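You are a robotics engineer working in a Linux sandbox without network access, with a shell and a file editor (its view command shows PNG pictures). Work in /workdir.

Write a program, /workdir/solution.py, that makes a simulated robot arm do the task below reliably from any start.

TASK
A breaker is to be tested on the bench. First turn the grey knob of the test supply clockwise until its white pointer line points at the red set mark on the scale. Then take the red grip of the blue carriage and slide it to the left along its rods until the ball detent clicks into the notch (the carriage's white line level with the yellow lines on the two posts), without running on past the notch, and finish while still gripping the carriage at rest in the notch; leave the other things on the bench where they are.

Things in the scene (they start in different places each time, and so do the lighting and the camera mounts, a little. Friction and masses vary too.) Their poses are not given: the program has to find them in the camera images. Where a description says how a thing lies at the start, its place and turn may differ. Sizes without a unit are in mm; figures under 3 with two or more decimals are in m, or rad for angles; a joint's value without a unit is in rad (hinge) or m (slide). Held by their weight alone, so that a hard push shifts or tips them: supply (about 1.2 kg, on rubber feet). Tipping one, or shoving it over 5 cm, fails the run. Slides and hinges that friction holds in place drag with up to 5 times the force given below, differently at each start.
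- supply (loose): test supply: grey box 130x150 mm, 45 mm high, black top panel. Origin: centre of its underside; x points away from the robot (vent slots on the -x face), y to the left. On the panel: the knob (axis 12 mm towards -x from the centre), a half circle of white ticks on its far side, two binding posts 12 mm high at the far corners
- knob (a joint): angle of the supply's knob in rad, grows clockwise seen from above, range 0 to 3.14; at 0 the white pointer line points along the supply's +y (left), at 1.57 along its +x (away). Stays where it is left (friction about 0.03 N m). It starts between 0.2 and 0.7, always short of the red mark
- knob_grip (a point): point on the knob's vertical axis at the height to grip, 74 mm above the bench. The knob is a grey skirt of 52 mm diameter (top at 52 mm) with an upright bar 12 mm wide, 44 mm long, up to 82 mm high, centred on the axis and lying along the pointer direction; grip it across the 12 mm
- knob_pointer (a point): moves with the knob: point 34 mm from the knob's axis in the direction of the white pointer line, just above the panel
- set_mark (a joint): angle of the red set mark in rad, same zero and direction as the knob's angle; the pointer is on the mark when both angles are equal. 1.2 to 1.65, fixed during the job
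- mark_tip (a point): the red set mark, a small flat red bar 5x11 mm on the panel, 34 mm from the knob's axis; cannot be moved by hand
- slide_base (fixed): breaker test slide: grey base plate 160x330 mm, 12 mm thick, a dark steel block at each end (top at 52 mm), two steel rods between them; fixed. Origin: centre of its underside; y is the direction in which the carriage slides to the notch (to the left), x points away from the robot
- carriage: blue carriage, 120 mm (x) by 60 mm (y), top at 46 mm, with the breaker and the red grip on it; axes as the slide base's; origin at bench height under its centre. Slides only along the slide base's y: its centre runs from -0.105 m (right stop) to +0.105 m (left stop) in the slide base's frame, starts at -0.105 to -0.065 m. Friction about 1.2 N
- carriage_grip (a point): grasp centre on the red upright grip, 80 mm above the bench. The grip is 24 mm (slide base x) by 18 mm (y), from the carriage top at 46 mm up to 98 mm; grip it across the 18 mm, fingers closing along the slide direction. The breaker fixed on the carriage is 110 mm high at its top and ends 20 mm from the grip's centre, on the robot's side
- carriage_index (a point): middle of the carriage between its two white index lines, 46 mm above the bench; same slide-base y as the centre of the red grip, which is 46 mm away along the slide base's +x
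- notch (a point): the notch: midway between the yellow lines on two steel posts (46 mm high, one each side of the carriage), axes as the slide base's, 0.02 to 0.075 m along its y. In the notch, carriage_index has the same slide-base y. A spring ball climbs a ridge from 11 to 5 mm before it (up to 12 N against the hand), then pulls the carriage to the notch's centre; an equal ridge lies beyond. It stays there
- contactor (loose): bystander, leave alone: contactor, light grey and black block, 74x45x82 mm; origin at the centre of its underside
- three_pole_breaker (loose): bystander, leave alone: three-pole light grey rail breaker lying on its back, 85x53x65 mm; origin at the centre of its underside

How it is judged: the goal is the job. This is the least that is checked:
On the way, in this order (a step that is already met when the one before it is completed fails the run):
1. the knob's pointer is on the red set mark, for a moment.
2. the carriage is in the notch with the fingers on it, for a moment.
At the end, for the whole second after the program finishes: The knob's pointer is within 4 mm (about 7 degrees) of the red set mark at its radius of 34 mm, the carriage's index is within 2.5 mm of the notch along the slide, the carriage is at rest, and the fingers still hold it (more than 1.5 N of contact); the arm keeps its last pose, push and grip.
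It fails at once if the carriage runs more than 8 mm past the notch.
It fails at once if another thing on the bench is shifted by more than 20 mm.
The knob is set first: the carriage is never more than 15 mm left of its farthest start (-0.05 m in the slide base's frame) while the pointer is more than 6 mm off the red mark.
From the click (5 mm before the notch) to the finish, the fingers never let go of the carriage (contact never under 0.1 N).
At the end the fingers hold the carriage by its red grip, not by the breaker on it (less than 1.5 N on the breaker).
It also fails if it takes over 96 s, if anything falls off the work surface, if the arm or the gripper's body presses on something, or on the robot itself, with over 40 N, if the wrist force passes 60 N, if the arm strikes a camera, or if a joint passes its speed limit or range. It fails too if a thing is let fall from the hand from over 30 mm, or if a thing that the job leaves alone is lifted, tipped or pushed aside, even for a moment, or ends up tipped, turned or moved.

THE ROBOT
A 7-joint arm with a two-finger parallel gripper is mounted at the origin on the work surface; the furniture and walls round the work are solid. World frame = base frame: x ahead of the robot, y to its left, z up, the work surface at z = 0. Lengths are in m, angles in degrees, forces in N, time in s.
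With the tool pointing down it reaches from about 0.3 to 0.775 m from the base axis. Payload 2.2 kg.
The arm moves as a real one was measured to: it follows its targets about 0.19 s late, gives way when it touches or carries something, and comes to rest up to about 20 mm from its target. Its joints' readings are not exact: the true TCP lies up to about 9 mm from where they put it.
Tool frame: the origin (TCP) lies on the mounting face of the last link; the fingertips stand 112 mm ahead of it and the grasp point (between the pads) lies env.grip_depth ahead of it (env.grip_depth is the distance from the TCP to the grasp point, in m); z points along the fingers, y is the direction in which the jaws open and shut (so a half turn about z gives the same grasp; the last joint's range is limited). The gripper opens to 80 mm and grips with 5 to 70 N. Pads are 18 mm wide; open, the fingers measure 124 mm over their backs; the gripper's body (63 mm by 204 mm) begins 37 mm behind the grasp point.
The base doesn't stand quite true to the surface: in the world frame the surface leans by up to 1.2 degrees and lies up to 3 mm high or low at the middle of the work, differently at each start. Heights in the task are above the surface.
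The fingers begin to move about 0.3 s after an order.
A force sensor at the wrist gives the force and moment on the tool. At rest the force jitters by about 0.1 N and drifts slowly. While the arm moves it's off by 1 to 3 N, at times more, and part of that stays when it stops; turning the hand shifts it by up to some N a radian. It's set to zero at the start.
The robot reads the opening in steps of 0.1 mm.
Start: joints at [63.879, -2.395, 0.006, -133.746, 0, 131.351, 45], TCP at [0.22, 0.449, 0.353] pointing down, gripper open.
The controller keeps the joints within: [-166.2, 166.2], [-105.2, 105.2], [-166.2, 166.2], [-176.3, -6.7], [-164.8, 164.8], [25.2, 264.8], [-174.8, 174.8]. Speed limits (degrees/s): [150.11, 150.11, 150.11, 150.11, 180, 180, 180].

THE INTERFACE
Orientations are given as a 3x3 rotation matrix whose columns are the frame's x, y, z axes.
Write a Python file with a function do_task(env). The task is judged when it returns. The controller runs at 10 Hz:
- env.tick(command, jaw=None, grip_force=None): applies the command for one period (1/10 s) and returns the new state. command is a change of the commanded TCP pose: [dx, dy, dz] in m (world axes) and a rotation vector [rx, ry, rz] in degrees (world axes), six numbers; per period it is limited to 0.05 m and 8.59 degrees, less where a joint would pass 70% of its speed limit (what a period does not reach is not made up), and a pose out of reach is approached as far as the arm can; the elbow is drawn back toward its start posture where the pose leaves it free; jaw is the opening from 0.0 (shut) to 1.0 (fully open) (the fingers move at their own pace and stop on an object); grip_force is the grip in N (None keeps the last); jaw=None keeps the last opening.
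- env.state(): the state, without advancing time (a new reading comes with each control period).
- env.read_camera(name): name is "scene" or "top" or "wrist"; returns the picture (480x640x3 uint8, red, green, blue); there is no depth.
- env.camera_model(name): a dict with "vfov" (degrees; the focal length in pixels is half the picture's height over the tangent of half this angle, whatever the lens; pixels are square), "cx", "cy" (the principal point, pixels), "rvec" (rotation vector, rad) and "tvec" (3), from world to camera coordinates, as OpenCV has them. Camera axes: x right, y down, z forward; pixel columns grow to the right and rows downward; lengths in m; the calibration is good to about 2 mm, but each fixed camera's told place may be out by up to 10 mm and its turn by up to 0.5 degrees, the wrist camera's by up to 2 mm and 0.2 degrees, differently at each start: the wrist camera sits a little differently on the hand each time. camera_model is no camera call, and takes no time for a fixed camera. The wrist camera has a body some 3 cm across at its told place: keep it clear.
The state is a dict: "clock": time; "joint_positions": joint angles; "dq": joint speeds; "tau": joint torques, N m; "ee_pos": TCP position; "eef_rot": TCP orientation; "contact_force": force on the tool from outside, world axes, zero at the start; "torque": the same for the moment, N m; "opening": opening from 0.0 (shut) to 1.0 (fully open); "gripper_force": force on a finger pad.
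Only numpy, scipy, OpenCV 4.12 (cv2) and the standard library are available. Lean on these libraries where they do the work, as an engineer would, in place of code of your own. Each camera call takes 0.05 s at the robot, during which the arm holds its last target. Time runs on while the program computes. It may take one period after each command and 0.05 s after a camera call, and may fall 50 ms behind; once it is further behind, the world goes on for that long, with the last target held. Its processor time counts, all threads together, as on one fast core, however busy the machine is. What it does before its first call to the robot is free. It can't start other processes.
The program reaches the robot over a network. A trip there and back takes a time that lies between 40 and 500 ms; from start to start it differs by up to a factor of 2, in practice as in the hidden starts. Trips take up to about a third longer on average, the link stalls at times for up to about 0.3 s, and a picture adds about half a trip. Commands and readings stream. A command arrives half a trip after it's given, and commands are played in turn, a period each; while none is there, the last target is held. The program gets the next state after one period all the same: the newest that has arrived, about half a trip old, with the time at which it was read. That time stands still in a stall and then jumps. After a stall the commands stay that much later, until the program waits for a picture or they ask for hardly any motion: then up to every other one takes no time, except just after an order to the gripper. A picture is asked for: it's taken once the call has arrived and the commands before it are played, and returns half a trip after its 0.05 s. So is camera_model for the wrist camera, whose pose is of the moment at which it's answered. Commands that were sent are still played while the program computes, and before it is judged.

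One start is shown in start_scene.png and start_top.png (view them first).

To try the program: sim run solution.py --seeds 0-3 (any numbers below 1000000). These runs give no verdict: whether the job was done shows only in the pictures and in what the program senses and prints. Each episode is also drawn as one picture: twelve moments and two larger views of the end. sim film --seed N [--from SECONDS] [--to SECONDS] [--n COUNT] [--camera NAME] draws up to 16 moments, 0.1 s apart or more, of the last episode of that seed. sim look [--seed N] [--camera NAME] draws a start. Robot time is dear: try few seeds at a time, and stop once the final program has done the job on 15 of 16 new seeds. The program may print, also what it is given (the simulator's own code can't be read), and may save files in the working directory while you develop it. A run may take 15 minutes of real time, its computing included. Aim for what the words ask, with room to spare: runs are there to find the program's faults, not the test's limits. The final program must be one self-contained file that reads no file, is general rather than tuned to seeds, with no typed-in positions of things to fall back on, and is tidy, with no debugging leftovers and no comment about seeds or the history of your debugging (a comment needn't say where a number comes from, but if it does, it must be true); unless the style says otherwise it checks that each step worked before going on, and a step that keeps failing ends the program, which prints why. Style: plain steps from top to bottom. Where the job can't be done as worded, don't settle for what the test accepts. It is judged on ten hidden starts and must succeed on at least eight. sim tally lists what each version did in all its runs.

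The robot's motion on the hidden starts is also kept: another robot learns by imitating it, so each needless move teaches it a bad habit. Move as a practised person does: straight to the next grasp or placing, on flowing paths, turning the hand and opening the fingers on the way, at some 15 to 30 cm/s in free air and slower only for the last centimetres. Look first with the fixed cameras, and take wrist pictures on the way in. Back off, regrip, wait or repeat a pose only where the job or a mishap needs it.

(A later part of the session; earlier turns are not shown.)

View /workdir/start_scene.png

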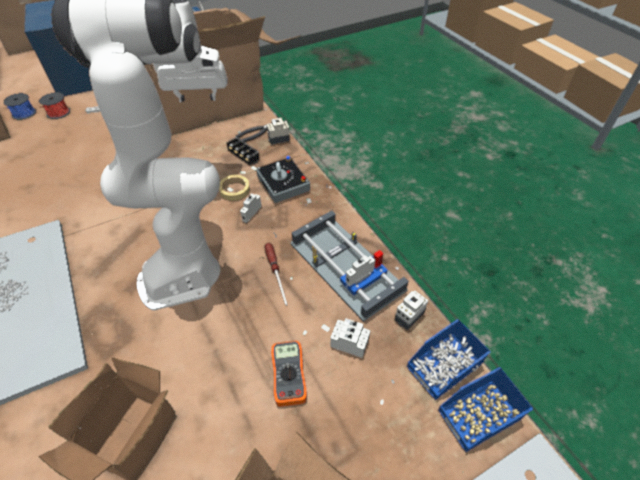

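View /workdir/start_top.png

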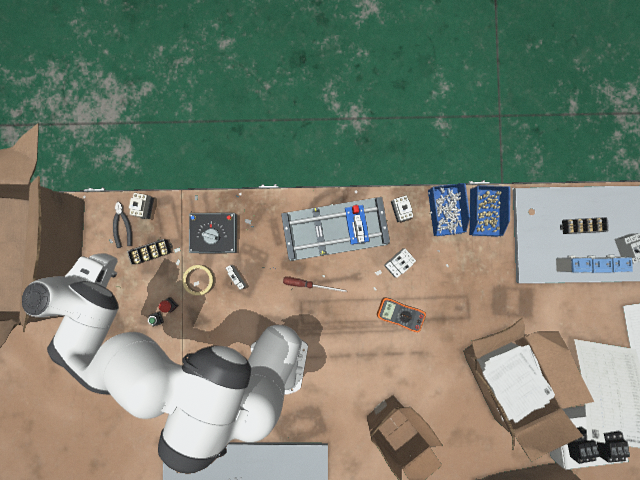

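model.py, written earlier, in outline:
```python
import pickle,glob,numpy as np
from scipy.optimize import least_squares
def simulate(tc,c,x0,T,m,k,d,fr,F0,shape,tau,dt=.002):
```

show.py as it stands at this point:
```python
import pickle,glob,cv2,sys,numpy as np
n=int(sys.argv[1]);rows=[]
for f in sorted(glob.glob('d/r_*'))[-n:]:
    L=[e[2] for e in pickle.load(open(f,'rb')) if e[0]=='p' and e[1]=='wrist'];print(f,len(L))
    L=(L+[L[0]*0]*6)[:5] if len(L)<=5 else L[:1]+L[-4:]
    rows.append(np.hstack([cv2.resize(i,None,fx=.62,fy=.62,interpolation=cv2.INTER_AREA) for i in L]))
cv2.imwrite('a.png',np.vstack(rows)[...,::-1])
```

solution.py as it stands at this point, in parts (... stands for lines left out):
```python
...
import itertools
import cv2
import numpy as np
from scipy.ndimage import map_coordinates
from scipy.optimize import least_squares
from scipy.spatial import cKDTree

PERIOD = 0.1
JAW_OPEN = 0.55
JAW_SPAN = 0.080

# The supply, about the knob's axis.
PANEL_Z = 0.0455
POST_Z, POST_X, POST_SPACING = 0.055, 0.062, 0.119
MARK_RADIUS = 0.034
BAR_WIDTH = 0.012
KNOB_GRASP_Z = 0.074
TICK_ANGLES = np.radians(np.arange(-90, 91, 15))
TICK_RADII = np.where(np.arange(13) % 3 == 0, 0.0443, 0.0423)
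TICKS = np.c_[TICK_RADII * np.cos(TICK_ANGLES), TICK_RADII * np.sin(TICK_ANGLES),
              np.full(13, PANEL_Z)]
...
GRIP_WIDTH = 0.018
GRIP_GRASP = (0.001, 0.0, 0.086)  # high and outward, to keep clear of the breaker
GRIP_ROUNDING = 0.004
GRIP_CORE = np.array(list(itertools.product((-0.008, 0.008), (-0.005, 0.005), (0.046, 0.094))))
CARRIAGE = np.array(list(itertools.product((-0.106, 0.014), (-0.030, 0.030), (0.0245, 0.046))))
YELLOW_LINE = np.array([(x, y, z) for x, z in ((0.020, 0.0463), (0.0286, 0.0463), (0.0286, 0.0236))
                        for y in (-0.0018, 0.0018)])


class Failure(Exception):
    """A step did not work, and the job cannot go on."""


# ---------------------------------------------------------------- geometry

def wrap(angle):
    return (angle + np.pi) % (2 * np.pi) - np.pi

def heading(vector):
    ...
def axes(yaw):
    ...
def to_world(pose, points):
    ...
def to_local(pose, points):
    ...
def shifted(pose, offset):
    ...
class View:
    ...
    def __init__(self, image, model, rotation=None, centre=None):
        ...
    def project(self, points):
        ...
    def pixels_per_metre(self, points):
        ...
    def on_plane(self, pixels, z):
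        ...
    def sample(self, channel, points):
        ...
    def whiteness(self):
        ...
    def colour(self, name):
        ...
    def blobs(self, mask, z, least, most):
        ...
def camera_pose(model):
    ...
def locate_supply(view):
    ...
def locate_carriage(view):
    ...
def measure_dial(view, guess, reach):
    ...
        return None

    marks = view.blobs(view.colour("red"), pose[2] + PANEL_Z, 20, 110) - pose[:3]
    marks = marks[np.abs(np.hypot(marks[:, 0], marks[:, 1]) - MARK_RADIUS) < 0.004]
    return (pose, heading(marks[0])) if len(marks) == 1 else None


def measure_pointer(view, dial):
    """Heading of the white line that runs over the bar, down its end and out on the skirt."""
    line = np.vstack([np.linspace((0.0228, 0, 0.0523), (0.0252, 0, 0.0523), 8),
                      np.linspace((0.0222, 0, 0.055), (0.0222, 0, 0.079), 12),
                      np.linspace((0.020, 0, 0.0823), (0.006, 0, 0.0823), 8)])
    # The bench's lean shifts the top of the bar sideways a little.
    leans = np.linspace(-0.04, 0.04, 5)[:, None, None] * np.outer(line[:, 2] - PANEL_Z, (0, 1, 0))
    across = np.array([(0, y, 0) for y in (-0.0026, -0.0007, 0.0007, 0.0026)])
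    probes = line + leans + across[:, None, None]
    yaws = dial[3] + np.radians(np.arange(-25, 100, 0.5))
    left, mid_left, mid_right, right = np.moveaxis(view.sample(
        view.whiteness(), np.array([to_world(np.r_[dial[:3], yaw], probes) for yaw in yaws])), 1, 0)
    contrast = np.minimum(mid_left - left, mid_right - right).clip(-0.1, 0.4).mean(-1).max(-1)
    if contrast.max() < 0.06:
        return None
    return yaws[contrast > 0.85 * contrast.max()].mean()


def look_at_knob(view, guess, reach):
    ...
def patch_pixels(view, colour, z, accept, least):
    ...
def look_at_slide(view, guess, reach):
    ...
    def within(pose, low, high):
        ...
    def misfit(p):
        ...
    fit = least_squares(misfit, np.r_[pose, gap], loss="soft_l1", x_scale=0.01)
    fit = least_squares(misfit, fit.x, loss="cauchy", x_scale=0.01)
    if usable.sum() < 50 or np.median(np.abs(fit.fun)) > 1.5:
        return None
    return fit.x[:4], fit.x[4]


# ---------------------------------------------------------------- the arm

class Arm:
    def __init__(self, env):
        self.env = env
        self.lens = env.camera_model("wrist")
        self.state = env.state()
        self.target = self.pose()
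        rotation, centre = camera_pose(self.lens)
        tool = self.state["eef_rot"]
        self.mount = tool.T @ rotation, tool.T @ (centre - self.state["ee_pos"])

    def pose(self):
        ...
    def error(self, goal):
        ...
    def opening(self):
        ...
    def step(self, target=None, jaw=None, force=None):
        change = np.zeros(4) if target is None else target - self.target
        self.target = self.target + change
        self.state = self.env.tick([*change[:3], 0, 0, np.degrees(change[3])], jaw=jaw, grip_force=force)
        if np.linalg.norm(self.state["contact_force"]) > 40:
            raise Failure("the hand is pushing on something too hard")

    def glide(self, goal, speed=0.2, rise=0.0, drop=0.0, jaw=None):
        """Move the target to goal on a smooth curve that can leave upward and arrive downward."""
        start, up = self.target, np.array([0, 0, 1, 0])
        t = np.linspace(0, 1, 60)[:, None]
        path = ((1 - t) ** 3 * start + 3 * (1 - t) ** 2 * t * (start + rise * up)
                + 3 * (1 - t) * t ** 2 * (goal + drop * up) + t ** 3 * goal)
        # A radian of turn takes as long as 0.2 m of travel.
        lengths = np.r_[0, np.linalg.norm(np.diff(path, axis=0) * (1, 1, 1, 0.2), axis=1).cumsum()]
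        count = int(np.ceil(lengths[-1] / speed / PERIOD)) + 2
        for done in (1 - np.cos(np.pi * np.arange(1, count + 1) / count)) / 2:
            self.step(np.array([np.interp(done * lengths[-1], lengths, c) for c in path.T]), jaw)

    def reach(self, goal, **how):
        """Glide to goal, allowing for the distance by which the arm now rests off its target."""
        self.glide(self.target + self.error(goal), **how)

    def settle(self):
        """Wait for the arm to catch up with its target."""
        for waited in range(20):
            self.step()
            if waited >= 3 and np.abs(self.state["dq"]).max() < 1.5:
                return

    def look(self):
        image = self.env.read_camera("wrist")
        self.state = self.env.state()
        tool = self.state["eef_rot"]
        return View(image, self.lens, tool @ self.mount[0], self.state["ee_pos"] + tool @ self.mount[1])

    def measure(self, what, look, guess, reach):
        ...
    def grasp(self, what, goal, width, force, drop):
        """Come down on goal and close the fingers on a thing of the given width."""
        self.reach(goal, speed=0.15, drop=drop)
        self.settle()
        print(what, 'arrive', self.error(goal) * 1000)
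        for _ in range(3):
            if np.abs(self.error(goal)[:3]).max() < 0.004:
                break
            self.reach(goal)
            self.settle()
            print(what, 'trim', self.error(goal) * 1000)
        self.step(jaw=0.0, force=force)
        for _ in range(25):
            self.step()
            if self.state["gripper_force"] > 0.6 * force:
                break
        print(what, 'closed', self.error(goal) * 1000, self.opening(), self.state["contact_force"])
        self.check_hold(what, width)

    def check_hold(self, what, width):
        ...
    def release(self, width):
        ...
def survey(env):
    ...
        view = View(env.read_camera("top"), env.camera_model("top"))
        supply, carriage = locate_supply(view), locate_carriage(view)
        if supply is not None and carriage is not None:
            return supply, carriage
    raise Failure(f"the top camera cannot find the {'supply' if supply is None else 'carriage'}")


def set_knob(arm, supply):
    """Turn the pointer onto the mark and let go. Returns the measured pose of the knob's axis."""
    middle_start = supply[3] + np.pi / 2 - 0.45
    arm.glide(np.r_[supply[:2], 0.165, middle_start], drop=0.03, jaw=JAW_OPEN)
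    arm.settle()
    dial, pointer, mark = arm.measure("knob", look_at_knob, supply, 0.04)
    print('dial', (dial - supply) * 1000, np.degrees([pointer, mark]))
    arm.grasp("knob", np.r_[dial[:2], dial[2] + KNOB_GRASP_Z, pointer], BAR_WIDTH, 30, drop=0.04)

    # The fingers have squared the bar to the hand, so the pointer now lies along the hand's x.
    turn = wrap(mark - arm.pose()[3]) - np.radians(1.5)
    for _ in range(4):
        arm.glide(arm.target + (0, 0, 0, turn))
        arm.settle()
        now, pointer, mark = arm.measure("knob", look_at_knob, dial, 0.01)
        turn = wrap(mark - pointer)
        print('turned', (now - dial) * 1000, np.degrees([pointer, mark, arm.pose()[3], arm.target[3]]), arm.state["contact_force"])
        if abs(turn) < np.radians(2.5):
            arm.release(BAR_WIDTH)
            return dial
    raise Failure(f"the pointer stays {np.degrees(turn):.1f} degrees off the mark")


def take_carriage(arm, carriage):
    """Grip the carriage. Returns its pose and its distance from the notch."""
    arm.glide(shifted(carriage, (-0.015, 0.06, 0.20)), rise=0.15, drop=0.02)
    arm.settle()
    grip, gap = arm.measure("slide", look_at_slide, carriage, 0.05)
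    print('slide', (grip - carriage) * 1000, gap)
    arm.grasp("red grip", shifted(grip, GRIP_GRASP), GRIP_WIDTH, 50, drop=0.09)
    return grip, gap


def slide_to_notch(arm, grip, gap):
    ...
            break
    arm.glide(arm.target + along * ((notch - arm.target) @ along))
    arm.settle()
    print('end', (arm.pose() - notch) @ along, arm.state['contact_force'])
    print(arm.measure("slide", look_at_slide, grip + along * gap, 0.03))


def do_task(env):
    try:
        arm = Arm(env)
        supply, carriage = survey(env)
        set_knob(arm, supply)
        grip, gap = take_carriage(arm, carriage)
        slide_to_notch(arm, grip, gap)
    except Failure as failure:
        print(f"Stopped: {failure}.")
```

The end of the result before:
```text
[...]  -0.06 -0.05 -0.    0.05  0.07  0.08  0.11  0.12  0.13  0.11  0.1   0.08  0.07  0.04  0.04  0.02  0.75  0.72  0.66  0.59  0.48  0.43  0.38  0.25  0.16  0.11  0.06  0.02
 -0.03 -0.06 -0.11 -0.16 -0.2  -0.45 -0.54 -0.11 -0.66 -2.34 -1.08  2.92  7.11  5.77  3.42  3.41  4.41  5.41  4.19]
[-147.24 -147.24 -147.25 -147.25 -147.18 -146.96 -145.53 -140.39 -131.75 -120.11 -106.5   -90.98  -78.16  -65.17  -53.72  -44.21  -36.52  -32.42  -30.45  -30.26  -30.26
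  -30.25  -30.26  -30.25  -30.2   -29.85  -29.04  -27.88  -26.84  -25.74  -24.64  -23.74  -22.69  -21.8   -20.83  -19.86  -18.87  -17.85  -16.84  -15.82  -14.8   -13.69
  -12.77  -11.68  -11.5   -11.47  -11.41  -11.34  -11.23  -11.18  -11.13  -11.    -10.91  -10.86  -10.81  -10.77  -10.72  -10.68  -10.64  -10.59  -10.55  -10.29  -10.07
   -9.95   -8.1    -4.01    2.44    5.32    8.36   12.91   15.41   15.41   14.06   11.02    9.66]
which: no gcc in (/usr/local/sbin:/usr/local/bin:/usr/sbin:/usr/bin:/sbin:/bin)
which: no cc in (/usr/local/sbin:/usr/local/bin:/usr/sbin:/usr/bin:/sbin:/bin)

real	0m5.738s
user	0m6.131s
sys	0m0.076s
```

```bash
cd /workdir; cat > opt.py <<'E'
from model import *
rng=np.random.default_rng(0);B=300
def ev(prof,x0=-.030,stall=None):
    m=rng.uniform(7.5,10,B);k=rng.uniform(560,680,B);d=rng.uniform(75,95,B);fr=rng.uniform(3.5,9,B);F0=rng.uniform(9,12,B);sh=rng.uniform(0,.4,B)
    cm=np.r_[x0,np.array(prof)/1000];n=5;pc=np.r_[cm[0],cm[:-1]]
    cs=(pc[:,None]+(cm-pc)[:,None]*np.arange(1,n+1)/n).ravel()[:,None]+fr/k+rng.normal(0,.001,B)*(np.arange(len(cm)*n)>=n)[:,None]
    tc=np.arange(len(cs))[:,None]*.1/n+np.zeros(B)
    if stall is not None: tc[(stall+1)*n:]+=.3
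    X=simulate(tc,cs,x0,2.,m,k,d,fr,F0,sh,.03,.004)*1000
    return f"stuck {np.mean(X[-1]<-4):.2f} over5 {np.mean(X.max(0)>5):.2f} over8 {np.mean(X.max(0)>8):.2f} max {np.median(X.max(0)):.1f}"
for A in (-2,0,2,4,6,8):
  for n in (1,2,3,4):
    p=list(np.linspace(-30,A,n+1)[1:]);print(A,n,'hold',ev(p),'| back',ev(p+[A,-4]),'| back2',ev(p+[A,A,-4]))
E
python3 opt.py
```

```text
-2 1 hold stuck 0.21 over5 0.00 over8 0.00 max 1.0 | back stuck 0.52 over5 0.00 over8 0.00 max -5.9 | back2 stuck 0.31 over5 0.00 over8 0.00 max 0.6
-2 2 hold stuck 0.32 over5 0.00 over8 0.00 max 0.9 | back stuck 0.55 over5 0.00 over8 0.00 max -6.0 | back2 stuck 0.42 over5 0.00 over8 0.00 max 0.6
-2 3 hold stuck 0.46 over5 0.00 over8 0.00 max 0.8 | back stuck 0.67 over5 0.00 over8 0.00 max -6.9 | back2 stuck 0.54 over5 0.00 over8 0.00 max -6.2
-2 4 hold stuck 0.78 over5 0.00 over8 0.00 max -7.9 | back stuck 0.90 over5 0.00 over8 0.00 max -8.0 | back2 stuck 0.83 over5 0.00 over8 0.00 max -7.8
0 1 hold stuck 0.03 over5 0.00 over8 0.00 max 1.6 | back stuck 0.32 over5 0.00 over8 0.00 max 0.7 | back2 stuck 0.06 over5 0.00 over8 0.00 max 0.9
0 2 hold stuck 0.03 over5 0.00 over8 0.00 max 1.5 | back stuck 0.22 over5 0.00 over8 0.00 max 0.7 | back2 stuck 0.06 over5 0.00 over8 0.00 max 1.1
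0 3 hold stuck 0.07 over5 0.00 over8 0.00 max 1.5 | back stuck 0.24 over5 0.00 over8 0.00 max 0.7 | back2 stuck 0.12 over5 0.00 over8 0.00 max 0.9
0 4 hold stuck 0.29 over5 0.00 over8 0.00 max 1.3 | back stuck 0.46 over5 0.00 over8 0.00 max 0.5 | back2 stuck 0.35 over5 0.00 over8 0.00 max 0.7
2 1 hold stuck 0.00 over5 0.04 over8 0.02 max 2.5 | back stuck 0.11 over5 0.00 over8 0.00 max 0.8 | back2 stuck 0.00 over5 0.00 over8 0.00 max 1.7
2 2 hold stuck 0.00 over5 0.04 over8 0.02 max 2.4 | back stuck 0.04 over5 0.00 over8 0.00 max 0.9 | back2 stuck 0.01 over5 0.01 over8 0.00 max 1.7
2 3 hold stuck 0.00 over5 0.01 over8 0.01 max 2.2 | back stuck 0.04 over5 0.00 over8 0.00 max 1.0 | back2 stuck 0.01 over5 0.00 over8 0.00 max 1.8
2 4 hold stuck 0.03 over5 0.00 over8 0.00 max 2.0 | back stuck 0.13 over5 0.00 over8 0.00 max 0.9 | back2 stuck 0.03 over5 0.00 over8 0.00 max 1.7
4 1 hold stuck 0.00 over5 0.46 over8 0.43 max 4.7 | back stuck 0.02 over5 0.00 over8 0.00 max 1.0 | back2 stuck 0.00 over5 0.11 over8 0.03 max 2.7
4 2 hold stuck 0.00 over5 0.34 over8 0.32 max 4.0 | back stuck 0.00 over5 0.00 over8 0.00 max 1.5 | back2 stuck 0.00 over5 0.14 over8 0.02 max 3.2
4 3 hold stuck 0.00 over5 0.21 over8 0.20 max 3.5 | back stuck 0.00 over5 0.00 over8 0.00 max 1.6 | back2 stuck 0.00 over5 0.08 over8 0.01 max 3.0
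4 4 hold stuck 0.00 over5 0.09 over8 0.09 max 2.9 | back stuck 0.00 over5 0.00 over8 0.00 max 1.6 | back2 stuck 0.00 over5 0.05 over8 0.00 max 2.9
6 1 hold stuck 0.00 over5 0.88 over8 0.88 max 13.0 | back stuck 0.00 over5 0.00 over8 0.00 max 1.5 | back2 stuck 0.00 over5 0.38 over8 0.10 max 4.4
6 2 hold stuck 0.00 over5 0.85 over8 0.85 max 12.9 | back stuck 0.00 over5 0.04 over8 0.00 max 2.2 | back2 stuck 0.00 over5 0.52 over8 0.18 max 5.1
6 3 hold stuck 0.00 over5 0.77 over8 0.76 max 12.9 | back stuck 0.00 over5 0.05 over8 0.01 max 2.6 | back2 stuck 0.00 over5 0.48 over8 0.20 max 4.9
6 4 hold stuck 0.00 over5 0.63 over8 0.62 max 12.6 | back stuck 0.00 over5 0.06 over8 0.00 max 2.6 | back2 stuck 0.00 over5 0.44 over8 0.20 max 4.7
8 1 hold stuck 0.00 over5 0.99 over8 0.99 max 14.2 | back stuck 0.00 over5 0.04 over8 0.00 max 2.3 | back2 stuck 0.00 over5 0.76 over8 0.43 max 7.2
8 2 hold stuck 0.00 over5 0.99 over8 0.99 max 14.2 | back stuck 0.00 over5 0.17 over8 0.04 max 3.2 | back2 stuck 0.00 over5 0.89 over8 0.63 max 11.1
8 3 hold stuck 0.00 over5 0.99 over8 0.99 max 13.9 | back stuck 0.00 over5 0.34 over8 0.07 max 4.2 | back2 stuck 0.00 over5 0.88 over8 0.63 max 11.2
8 4 hold stuck 0.00 over5 0.98 over8 0.98 max 13.9 | back stuck 0.00 over5 0.35 over8 0.11 max 4.3 | back2 stuck 0.00 over5 0.88 over8 0.59 max 11.1
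```

```bash
cd /workdir; python3 - <<'E'
s=open('solution.py').read()
a=s.index("    def settle(self)");b=s.index("    def look(self)")
s=s[:a]+'''    def settle(self, good_enough=lambda: False):
        """Wait until the readings show that the hand has played out its commands and stopped."""
        due = self.state["clock"] + self.trip + ARM_LAG
        for _ in range(25):
            pose, clock = self.pose(), self.state["clock"]
            self.step()
            elapsed = self.state["clock"] - clock
            still = np.linalg.norm(self.error(pose) * TRAVEL) < 0.008 * elapsed
            if good_enough() or (still and self.state["clock"] > due):
                return

'''+s[b:]
s=s.replace("""        # A radian of turn takes as long as 0.2 m of travel.
""","").replace("* (1, 1, 1, 0.2), axis","* TRAVEL, axis")
s=s.replace("JAW_OPEN =","ARM_LAG = 0.19\nTRAVEL = np.array([1, 1, 1, 0.2])  # a radian of turn counts as 0.2 m of travel\nJAW_OPEN =",1)
s=s.replace("""        self.target = self.pose()
""","""        self.trip = 2 * self.state["clock"]  # a whole trip has passed; the reading is half a trip old
        self.target = self.pose()
""",1)
a=s.index("        self.reach(goal, speed=0.15");b=s.index("        self.step(jaw=0.0")
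s=s[:a]+'''        def arrived():
            return np.all(np.abs(self.error(goal)) < (0.004, 0.004, 0.005, 0.1))

        for attempt in range(4):
            self.reach(goal, speed=0.15, drop=0 if attempt else drop)
            self.settle(arrived)
            print(what, 'arrive', self.error(goal) * 1000)
            if arrived():
                break
        else:
            raise Failure(f"the hand does not get to the {what}")
'''+s[b:]
s=s.replace("(-0.015, 0.06, 0.20)","(-0.015, 0.05, 0.20)")
s=s.replace("        set_knob(arm, supply)\n","        dial = set_knob(arm, supply)\n        carriage[:2] += dial[:2] - supply[:2]  # the top camera is out by much the same for both\n")
open('solution.py','w').write(s)
E
cat > exp.py <<'E'

def slide_to_notch(arm, grip, gap):
    along = np.r_[axes(grip[3])[:, 1], 0]
    start = arm.pose();g0=grip;gap0=gap
    arm.glide(arm.target + along * (gap - 0.02), speed=0.12)
    arm.settle()
    grip, gap = arm.measure("slide", look_at_slide, grip + along * ((arm.pose() - start) @ along), 0.03)
    print('trip',arm.trip,'gap', gap*1000, 'total',1000*(gap+(arm.pose() - start) @ along), gap0*1000)
    notch = arm.pose() + along * gap
    at=lambda:(arm.pose()-notch)@along
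    for A,n in ((-3,3),(0,3),(2,3),(4,3),(6,3),(8,3),(2,5),(5,5)):
        lag=(arm.target-arm.pose())@along;x0=at();st=arm.target.copy();X=[]
        for i in range(1,n+1):
            arm.step(st+along*(A/1000-x0)*i/n);X.append(at())
        for i in range(9):
            arm.step();X.append(at())
        r=look_at_slide(arm.look(),grip+along*(at()+gap),.03)
        print(A,n,f'lag {lag*1000:.1f}',np.array(X[3:])*1000,'pic',r and round(-r[1]*1000,1),'F',round(arm.state['contact_force']@along[:3],1))
        arm.glide(arm.target+along*(-.05-(arm.target-notch)@along),speed=.12);arm.settle()
        arm.glide(arm.target+along*.03,speed=.06);arm.settle()
E
cat solution.py exp.py hook.py > dev.py; sim run dev.py --seeds 1-3; python3 show.py 3
```

View /workdir/a.png

```text
seed 1: ran (53.31 s, 0.17 s of it while the program computed)
  peaks (forces smoothed over 0.04 s; joint_speed as a share of its limit): {'wrist_N': 12.47, 'joint_speed': 0.36}
  printed:
    dial [ 14.2 -15.5   2.7 -34.4] [53.1 -6.5]
    knob arrive [ 2.9  1.6 -0.3  1.9]
    knob closed [ 0.1 -0.1  0.2  5.5] 0.011677018633540372 [ 0.4  2.  -3. ]
    turned [ 0.8  0.  -2.  -3.8] [-6.1 -6.6 -6.2 -7.4] [-4.4 -1.7  5.6]
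    slide [-14.3  -9.5  -5.8 -57.3] 0.146763208839568
    red grip arrive [ 4.  -3.4 -4.1 -0.8]
    red grip closed [ 0.4 -2.1 -0.1 -3.2] 0.017763975155279506 [-3.7  1.3  2.6]
    trip 0.2166 gap 29.94420099564863 total 146.5913965178114 146.763208839568
    -3 3 lag 7.4 [-28.7 -24.4 -16.5 -10.1  -8.7  -8.4  -8.3  -8.3  -8.3] pic -7.9 F -4.3
    0 3 lag 8.6 [-27.8 -23.6 -14.2  -8.2  -7.2  -6.9  -6.8  -6.8  -6.8] pic -6.5 F -5.2
    2 3 lag 9.0 [-27.8 -22.7 -13.   -6.8  -4.   -1.2  -1.1  -1.1  -1.1] pic -0.3 F -3.7
    4 3 lag 9.1 [-27.8 -22.4 -11.9  -5.3  -0.7  -0.3  -0.1  -0.1  -0.1] pic 0.7 F -4.3
    6 3 lag 9.2 [-28.1 -21.3 -10.2  -3.    0.5   1.4   1.6   1.6   1.7] pic 3.2 F -4.0
    8 3 lag 9.3 [-28.1 -20.8 -10.1  -1.7   2.1   3.    3.2   3.3   3.3] pic 5.7 F -4.4
    2 5 lag 9.4 [-28.9 -26.  -20.2 -13.   -9.7  -8.9  -8.8  -8.7  -8.7  -8.7  -8.7] pic -8.7 F -8.3
    5 5 lag 9.4 [-28.7 -25.6 -18.6 -10.9  -8.7  -6.6  -3.1  -0.2   0.4   0.5   0.6] pic 1.2 F -4.3
    log 1799214625840
seed 2: ran (52.88 s, 0.15 s of it while the program computed)
  peaks (forces smoothed over 0.04 s; joint_speed as a share of its limit): {'wrist_N': 11.75, 'joint_speed': 0.38}
  printed:
    dial [ -2.4 -12.1   6.3 -32.3] [ 22.5 -37.3]
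    knob arrive [ 3.   0.9 -4.8 -1.6]
    knob closed [2.6 0.1 2.  1. ] 0.011801242236024845 [-0.1 -0.9 -0.6]
    turned [-1.1 -0.3 -1.1  3.7] [-37.6 -37.  -37.4 -38.9] [-1.1  1.3 -1. ]
    slide [ -9.4  -2.7  -6.7 -38.7] 0.11984095411686567
    red grip arrive [ 3.7 -1.9 -0.9 -2.4]
    red grip closed [ 1.8 -1.8 -0.8 -8.8] 0.017639751552795034 [-1.9  0.9  1.8]
    trip 0.1834 gap 33.07551517337011 total 120.58366592582674 119.84095411686567
    -3 3 lag 8.9 [-31.4 -25.8 -15.9  -9.6  -8.4  -8.1  -8.   -8.   -7.9] pic -7.8 F -4.1
    0 3 lag 10.2 [-28.9 -22.8 -14.1  -7.9  -6.8  -6.5  -6.4  -6.4  -6.4] pic -6.2 F -5.6
    2 3 lag 10.4 [-28.4 -22.4 -11.1  -6.1  -2.8  -0.8  -0.8  -0.8  -0.8] pic -0.2 F -3.8
    4 3 lag 10.2 [-28.2 -21.2 -10.3  -4.2  -0.3   0.3   0.4   0.4   0.4] pic 2.5 F -3.7
    6 3 lag 10.4 [-30.1 -28.2 -18.   -7.3  -0.6   1.5   1.9   2.    2.1] pic 4.1 F -3.9
    8 3 lag 10.4 [-28.1 -20.1  -8.4  -0.2   2.5   3.3   3.5   3.6   3.6] pic 5.6 F -4.2
    2 5 lag 10.5 [-29.5 -25.7 -20.1 -12.2  -9.3  -8.5  -8.3  -8.3  -8.3  -8.3  -8.3] pic -8.3 F -7.7
    5 5 lag 10.4 [-29.1 -25.2 -18.4 -10.7  -8.2  -6.6  -4.   -0.5  -0.1   0.1   0.1] pic 2.3 F -4.1
    log 1799214625853
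seed 3: ran (53.5 s, 0.17 s of it while the program computed)
  peaks (forces smoothed over 0.04 s; joint_speed as a share of its limit): {'wrist_N': 14.14, 'joint_speed': 0.38}
  printed:
    dial [  8.7   5.5   5.9 -38.9] [92.7 26.8]
    knob arrive [ 3.   2.1 -0.8  1.1]
    knob closed [ 1.4 -0.3  0.4  2.3] 0.011801242236024845 [-3.2 -3.4  4.5]
    turned [ 1.5 -0.8 -2.2 -3.8] [27.5 26.7 26.8 25.8] [-2.6 -2.   4.4]
    slide [-11.1  -7.9  -3.3 -25.6] 0.12669979740368598
    red grip arrive [ 2.5 -2.  -0.5 -1.8]
    red grip closed [-0.5 -1.9  0.5 -1.1] 0.017639751552795034 [-2.3  0.1  2.7]
    trip 0.2166 gap 29.260043985819266 total 127.50559276960419 126.69979740368598
    -3 3 lag 6.0 [-28.7 -25.2 -18.  -10.1  -8.7  -8.2  -8.1  -8.1  -8.1] pic -7.7 F -4.2
    0 3 lag 7.3 [-26.7 -22.6 -14.4  -8.6  -7.4  -7.1  -7.   -6.9  -6.9] pic -6.0 F -5.6
    2 3 lag 7.6 [-27.1 -22.3 -14.1  -7.3  -4.7  -2.7  -0.9  -0.9  -0.9] pic 0.4 F -3.6
    4 3 lag 7.7 [-27.  -22.  -12.3  -6.   -1.4   0.2   0.5   0.5   0.5] pic 1.9 F -4.0
    6 3 lag 7.8 [-27.  -21.7 -11.3  -4.1   0.3   1.4   1.6   1.7   1.7] pic None F -4.7
    8 3 lag 7.9 [-27.2 -21.3 -10.4  -2.3   1.9   2.9   3.2   3.2   3.3] pic 4.5 F -4.9
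    2 5 lag 7.9 [-27.7 -25.5 -19.9 -13.6  -9.8  -8.9  -8.7  -8.7  -8.7  -8.7  -8.7] pic -8.6 F -8.4
    5 5 lag 7.8 [-27.5 -24.7 -19.5 -11.5  -8.9  -7.1  -4.4  -0.6   0.3   0.5   0.5] pic 2.0 F -4.5
    log 1799214625304
seed 1 drawn, picture: /workdir/pics/film_13_1.png
seed 2 drawn, picture: /workdir/pics/film_13_2.png
seed 3 drawn, picture: /workdir/pics/film_13_3.png
3 run
d/r_1799214625304.pkl 12
d/r_1799214625840.pkl 12
d/r_1799214625853.pkl 12
```

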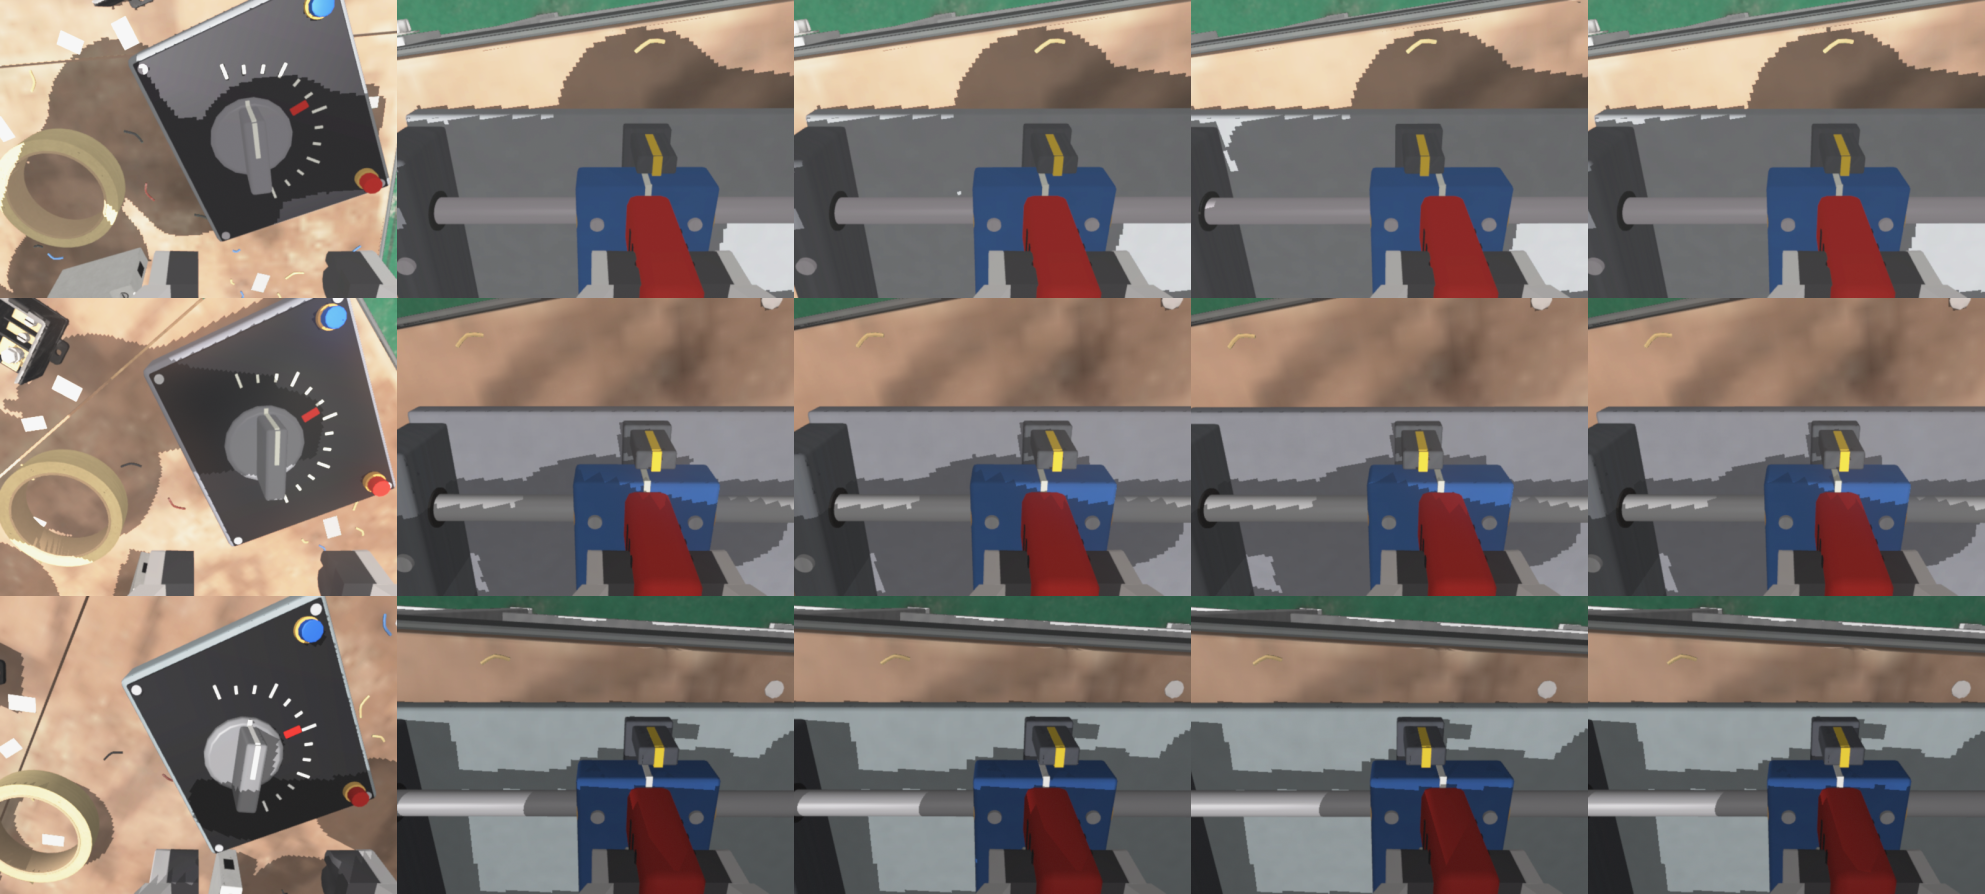

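```bash
cd /workdir; python3 - <<'E'
s=open('solution.py').read()
a=s.index("# ---------------------------------------------------------------- the arm")
s=s[:a]+'''def look_at_index(view, guess, reach):
    """Distance along the slide from the carriage's white line to the post's yellow line, or None."""
    def line_position(channel, line, ys):
        across = np.outer((-0.0030, -0.0010, 0.0010, 0.0030), (0, 1, 0))
        probes = line + np.outer(ys, (0, 1, 0))[:, None] + across[:, None, None]
        contrast = line_contrast(view, channel, to_world(guess, probes), 0.8)
        return ys[contrast > 0.7 * contrast.max()].mean() if contrast.max() > 0.15 else None

    r, g, b = np.moveaxis(np.log(view.rgb), 2, 0)
    white = line_position(np.minimum(r, g), np.linspace((0.012, 0, 0.046), (0.014, 0, 0.042), 8),
                          np.arange(-reach, reach, 0.0001))
    yellow = line_position(g - b, np.linspace((0.021, 0, 0.0463), (0.027, 0, 0.0463), 8),
                           np.arange(-0.02, 0.06, 0.0001))
    return None if white is None or yellow is None else yellow - white


'''+s[a:]
a=s.index("def measure_pointer")
s=s[:a]+'''def line_contrast(view, channel, probes, most):
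    """How far candidate lines stand out. probes[0..3] lie beside, on, on and beside each line."""
    left, mid_left, mid_right, right = view.sample(channel, probes)
    return np.minimum(mid_left - left, mid_right - right).clip(-0.1, most).mean(-1)


'''+s[a:]
a=s.index("    left, mid_left, mid_right, right = np.moveaxis");b=s.index("    if contrast.max() < 0.06")
s=s[:a]+'''    probes = np.stack([to_world(np.r_[dial[:3], yaw], probes) for yaw in yaws], axis=1)
    contrast = line_contrast(view, view.whiteness(), probes, 0.4).max(-1)
'''+s[b:]
open('solution.py','w').write(s)
E
cat > t1.py <<'E'
import pickle,glob,sys,numpy as np
from solution import *
np.set_printoptions(precision=1,suppress=True,linewidth=160)
def views(f):
    L=pickle.load(open(f,'rb'));m=L[0][2];s=L[0][3];R,C=camera_pose(m);T=s['eef_rot'];mt=T.T@R,T.T@(C-s['ee_pos'])
    top=View(L[1][2],L[2][2]);V=[]
    for e in L:
        if e[0]=='p' and e[1]=='wrist':
            s=e[3];T=s['eef_rot'];V.append((View(e[2],m,T@mt[0],s['ee_pos']+T@mt[1]),s['ee_pos']+.1034*T[:,2],s))
    return top,V
if __name__=='__main__':
  for f in sorted(glob.glob('d/r_*')):
    top,V=views(f);s,c=locate_supply(top),locate_carriage(top)
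    g,gap=look_at_slide(V[2][0],c,.05);al=axes(g[3])[:,1];print(f,gap*1000)
    for v,p,st in V[3:]:
        d=(p-g[:3])@al;gg=shifted(g,(0,d,0));r=look_at_slide(v,gg,.03);i=look_at_index(v,gg,.008)
        print(f'  hand {(gap-d)*1000:.1f} index {i and round(i*1000,2)} sum {i and round((i+d)*1000,1)}',r and (round(r[1]*1000,1),(r[0]-gg)*1000))
E
python3 t1.py
```

```text
d/r_1799214441799.pkl 98.73980612655814
  hand 29.4 index 32.6 sum 101.9 (np.float64(32.8), array([  0.3,  -1.6,   4.9, -34.1]))
  hand -10.1 index -8.35 sum 100.5 (np.float64(-9.4), array([-1.6, -2.1,  1.1, 61.6]))
d/r_1799214442959.pkl 147.12874685393416
  hand 28.8 index 30.45 sum 148.8 (np.float64(31.2), array([ -1.8,  -0.1,   2.7, -37.7]))
  hand -11.1 index -11.0 sum 147.3 (np.float64(-11.6), array([-2.8, -0.1,  1.3, 56.2]))
d/r_1799214625304.pkl 126.69979740368598
  hand 26.5 index 28.65 sum 128.9 (np.float64(29.3), array([ -0.9,  -0.9,   5.2, -40.6]))
  hand 5.3 index 6.85 sum 128.2 (np.float64(7.7), array([ -2.6,  -0.9,   0.9, -19. ]))
  hand 4.2 index 5.75 sum 128.3 (np.float64(6.0), array([-2.2, -0.6,  1.1, -8.1]))
  hand -1.9 index -0.55 sum 128.0 (np.float64(-0.4), array([-2.5, -0.6,  0.7,  4.1]))
  hand -3.3 index -2.0 sum 128.0 (np.float64(-1.9), array([-2.5, -0.6,  0.8,  4.3]))
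  hand -4.5 index -3.15 sum 128.0 None
  hand -6.0 index -4.8 sum 127.9 (np.float64(-4.5), array([-3.2, -0.9, -0.1,  5. ]))
  hand 5.9 index 7.65 sum 128.5 (np.float64(8.6), array([ -2.3,  -0.9,   1.5, -20.5]))
  hand -3.3 index -2.05 sum 128.0 (np.float64(-2.0), array([-2.6, -0.6,  0.6,  5. ]))
d/r_1799214625840.pkl 146.763208839568
  hand 28.2 index 29.25 sum 147.9 (np.float64(29.9), array([ -1.5,  -0.1,   4.3, -38. ]))
  hand 6.5 index 7.0 sum 147.3 (np.float64(7.9), array([ -2.4,   0. ,   1.4, -24.9]))
  hand 5.0 index 5.45 sum 147.2 (np.float64(6.5), array([ -2.7,  -0. ,   0.7, -26.2]))
  hand -0.7 index -0.5 sum 147.0 (np.float64(-0.3), array([-2.3,  0.2,  1.3,  3.4]))
  hand -1.7 index -1.6 sum 146.9 (np.float64(-1.3), array([-2.4,  0.2,  1.4,  5. ]))
  hand -3.5 index -3.4 sum 146.8 (np.float64(-3.2), array([-2.4,  0.2,  1.4,  9.7]))
  hand -5.1 index -5.05 sum 146.8 (np.float64(-5.7), array([-2.8, -0.2,  1.2, 64.3]))
  hand 6.9 index 7.6 sum 147.5 (np.float64(8.7), array([ -2.6,  -0.1,   0.7, -30.4]))
  hand -2.4 index -2.2 sum 146.9 (np.float64(-1.9), array([-2.3,  0.2,  1.2,  0.2]))
d/r_1799214625853.pkl 119.84095411686567
  hand 30.5 index 32.85 sum 122.2 (np.float64(33.1), array([ -0.7,  -1.3,   5.6, -30.1]))
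  hand 5.4 index 6.75 sum 121.2 (np.float64(7.8), array([ -2.2,  -1.5,   2.1, -21.9]))
  hand 3.8 index 5.2 sum 121.2 (np.float64(6.2), array([ -1.9,  -1.4,   2.6, -20.3]))
  hand -1.8 index -0.8 sum 120.8 (np.float64(-0.8), array([-2. , -1.1,  2.5, 12.8]))
  hand -3.0 index -2.05 sum 120.8 (np.float64(-2.5), array([-2.2, -1.6,  2.4, 56.5]))
  hand -4.6 index -3.75 sum 120.7 (np.float64(-4.1), array([-2.3, -1.5,  2.3, 52.6]))
  hand -6.2 index -5.3 sum 120.7 (np.float64(-5.6), array([-2.4, -1.5,  2.5, 53.2]))
  hand 5.7 index 7.3 sum 121.5 (np.float64(8.3), array([ -2. ,  -1.6,   2.3, -21.4]))
  hand -2.7 index -1.65 sum 120.9 (np.float64(-2.3), array([-2.4, -1.6,  1.7, 58.7]))
```

```bash
cd /workdir; python3 - <<'E'
s=open('solution.py').read()
a=s.index("def slide_to_notch");b=s.index("def do_task")
s=s[:a]+'''def slide_to_notch(arm, grip, gap):
    """Bring the gripped carriage over the ridge and to rest in the notch.

    The arm is soft. Leaning on the ridge until it gives would wind the arm up enough to shoot
    the carriage through the notch. So the ridge is taken with a short run-up, and the target
    ends only just beyond the point that would bring the carriage there against friction alone.
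    """
    along = np.r_[axes(grip[3])[:, 1], 0]
    start = arm.pose()

    def place(pose):
        return (pose - start) @ along

    def target_at(distance):
        return arm.target + along * (distance - place(arm.target))

    def measure_gap():
        return arm.measure("index lines", look_at_index, grip + along * place(arm.pose()), 0.008)

    arm.glide(np.r_[(start + along * (gap - RUN_UP + USUAL_LAG))[:2], arm.target[2:]], speed=0.11)
    arm.settle()
    gap = measure_gap()
    notch = place(arm.pose()) + gap
    lag = place(arm.target) - place(arm.pose())
    print('gap', gap, 'notch', notch, 'lag', lag, arm.state["contact_force"])

    lead = RIDGE_LEAD
    for attempt in range(5):
        if gap > RIDGE_CREST:
            if attempt:
                arm.glide(target_at(notch - RUN_UP - 0.003), speed=0.08)
                arm.settle()
            end = target_at(notch + lag + lead)
            count = round(np.linalg.norm(end - arm.target) / (RUN_UP_SPEED * PERIOD))
            for target in [*np.linspace(arm.target, end, count + 1)[1:], end, end, end]:
                arm.step(target)
            arm.glide(target_at(notch), speed=0.08)
            lead = min(lead + 0.001, MOST_LEAD)
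        else:
            arm.glide(target_at(notch + np.sign(gap) * (lag + 0.001 * (attempt - 1))), speed=0.05)
        arm.settle()
        gap = measure_gap()
        arm.check_hold("red grip", GRIP_WIDTH)
        print('after', gap, place(arm.pose()) - notch, arm.state["contact_force"])
        if gap < -0.008:
            raise Failure("the carriage has run past the notch")
        if abs(gap) < 0.0015:
            return gap
    raise Failure(f"the carriage stays {gap * 1000:.1f} mm off the notch")


'''+s[b:]
s=s.replace('''

class Failure''','''
# Taking the detent's ridge.
RIDGE_CREST = 0.005  # before the notch
RUN_UP, RUN_UP_SPEED = 0.030, 0.11
USUAL_LAG = 0.009  # by which friction keeps the sliding hand behind its target
RIDGE_LEAD, MOST_LEAD = 0.004, 0.006  # of the target, beyond the notch plus that lag


class Failure''',1)
s=s.replace("""        for done in (1 - np.cos(np.pi * np.arange(1, count + 1) / count)) / 2:
""","""        phase = np.arange(1, count + 1) / count
        for done in phase ** 3 * (10 - 15 * phase + 6 * phase ** 2):
""").replace("speed=0.2,","speed=0.18,")
open('solution.py','w').write(s)
E
cat solution.py hook.py > dev.py; sim run dev.py --seeds 4-7; python3 show.py 4
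```

View /workdir/a.png

```text
seed 4: ran (22.86 s, 0.18 s of it while the program computed)
  peaks (forces smoothed over 0.04 s; joint_speed as a share of its limit): {'wrist_N': 10.75, 'joint_speed': 0.36}
  printed:
    dial [ 15.2  -5.3   3.  -27.5] [47.4 -2.5]
    knob arrive [  0.6   1.   -3.3 -14.8]
    knob closed [ -0.3  -1.3  -0.1 -12.5] 0.011801242236024845 [ 0.4 -3.6  3.4]
    turned [ 1.  -1.5 -1.9 -3.2] [-3.5 -2.5 -3.4 -4.5] [-4.5 -1.5  6.6]
    slide [ -8.9  -8.1  -6.5 -29.2] 0.11609281654263584
    red grip arrive [ 5.1 -0.4  2.  -4.5]
    red grip arrive [ 3.  -0.7  1.2 -2.6]
    red grip closed [ -0.7  -1.2  -0.4 -11.2] 0.017763975155279506 [-2.5  1.4  2.2]
    gap 0.026249999999999767 notch 0.11740343046849425 lag 0.003939386074141349 [-5.6  1.2  4.9]
    after 0.005049999999999897 -0.005929797817545934 [-6.  -2.6  5. ]
    after -0.0006500000000000689 -0.000655333089024504 [-5.8  0.1  5.2]
    log 1799214742052
seed 5: ran (18.87 s, 0.16 s of it while the program computed)
  peaks (forces smoothed over 0.04 s; joint_speed as a share of its limit): {'wrist_N': 9.01, 'joint_speed': 0.4}
  printed:
    dial [  6.8  -1.1   7.6 -34.5] [84.6 18.3]
    knob arrive [ 3.5  2.7  2.1 -3.5]
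    knob closed [ 2.6  1.8  1.7 -0.6] 0.011801242236024845 [-1.   0.6 -0.7]
    turned [ 0.6 -2.1 -1.7  3.4] [19.1 18.6 18.8 17.4] [-0.1 -0.7  2.2]
    slide [ -4.5 -11.3  -6.7 -20.3] 0.10521640423771553
    red grip arrive [ 3.4 -1.6 -2.2 -1.9]
    red grip closed [-0.9 -1.4  1.6 -0.9] 0.017639751552795034 [-0.2  0.9  4. ]
    gap 0.02934999999999975 notch 0.10715478262259835 lag 0.006411621615116908 [-2.2 -1.9  3.9]
    after -0.00045000000000007014 -0.0008902094635274138 [-1.7 -0.9  3.5]
    log 1799214738045
seed 6: ran (21.17 s, 0.16 s of it while the program computed)
  peaks (forces smoothed over 0.04 s; joint_speed as a share of its limit): {'wrist_N': 10.09, 'joint_speed': 0.39}
  printed:
    dial [  9.1  -1.8   7.3 -36. ] [42.8 -2.8]
    knob arrive [  2.1   2.1   0.2 -35.6]
    knob closed [ -0.5  -1.    1.9 -23.4] 0.011677018633540372 [-1.3 -0.8  3.3]
    turned [ 0.7 -1.9 -1.7 -0.1] [-4.5 -2.7 -4.2 -5.3] [-2.5 -2.8  4.3]
    slide [-15.   -6.1  -3.2 -22.1] 0.14293004807274967
    red grip arrive [ 3.2 -2.3  0.5 -1.3]
    red grip closed [-0.2 -2.2  0.4 -1.3] 0.017763975155279506 [-0.5 -0.6  2.5]
    gap 0.027249999999999764 notch 0.14297120889446613 lag 0.0062088391782833124 [-4.4 -1.8  3.8]
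    after -0.0006500000000000689 -0.0004916816694525983 [-4.4 -1.2  3.6]
    log 1799214739376
seed 7: ran (20.89 s, 0.16 s of it while the program computed)
  peaks (forces smoothed over 0.04 s; joint_speed as a share of its limit): {'wrist_N': 10.25, 'joint_speed': 0.41}
  printed:
    dial [  6.6  -5.6  10.4 -45. ] [ 49.8 -22.5]
    knob arrive [ 2.8  2.2  2.8 -2.1]
    knob closed [2.3 1.3 2.5 0.2] 0.011801242236024845 [-0.9 -1.4  2.4]
    turned [ 0.  -1.4 -0.9  5.3] [-21.7 -22.2 -22.1 -23.5] [-1.5 -0.2  1.3]
    slide [ -9.9  -4.1   0.3 -50. ] 0.12303444573062937
    red grip arrive [ 2.8 -1.7  0.6 -3. ]
    red grip closed [-0.9 -1.9  1.6 -1. ] 0.017639751552795034 [-2.6 -0.3  3.5]
    gap 0.025299999999999774 notch 0.12286178682045432 lag 0.004472658910174815 [-5.2 -1.9  4.5]
    after 0.0030499999999999087 -0.0039196406963861175 [-5.9 -1.9  5. ]
    after 0.002999999999999909 -0.002087247541109352 [-6.5 -1.9  5. ]
    after -0.0005000000000000698 -0.0003975394847623437 [-6.  -2.9  4.6]
    log 1799214740679
seed 4 drawn, picture: /workdir/pics/film_17_4.png
seed 5 drawn, picture: /workdir/pics/film_17_5.png
seed 6 drawn, picture: /workdir/pics/film_17_6.png
seed 7 drawn, picture: /workdir/pics/film_17_7.png
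4 run
d/r_1799214738045.pkl 5
d/r_1799214739376.pkl 5
d/r_1799214740679.pkl 7
d/r_1799214742052.pkl 6
```

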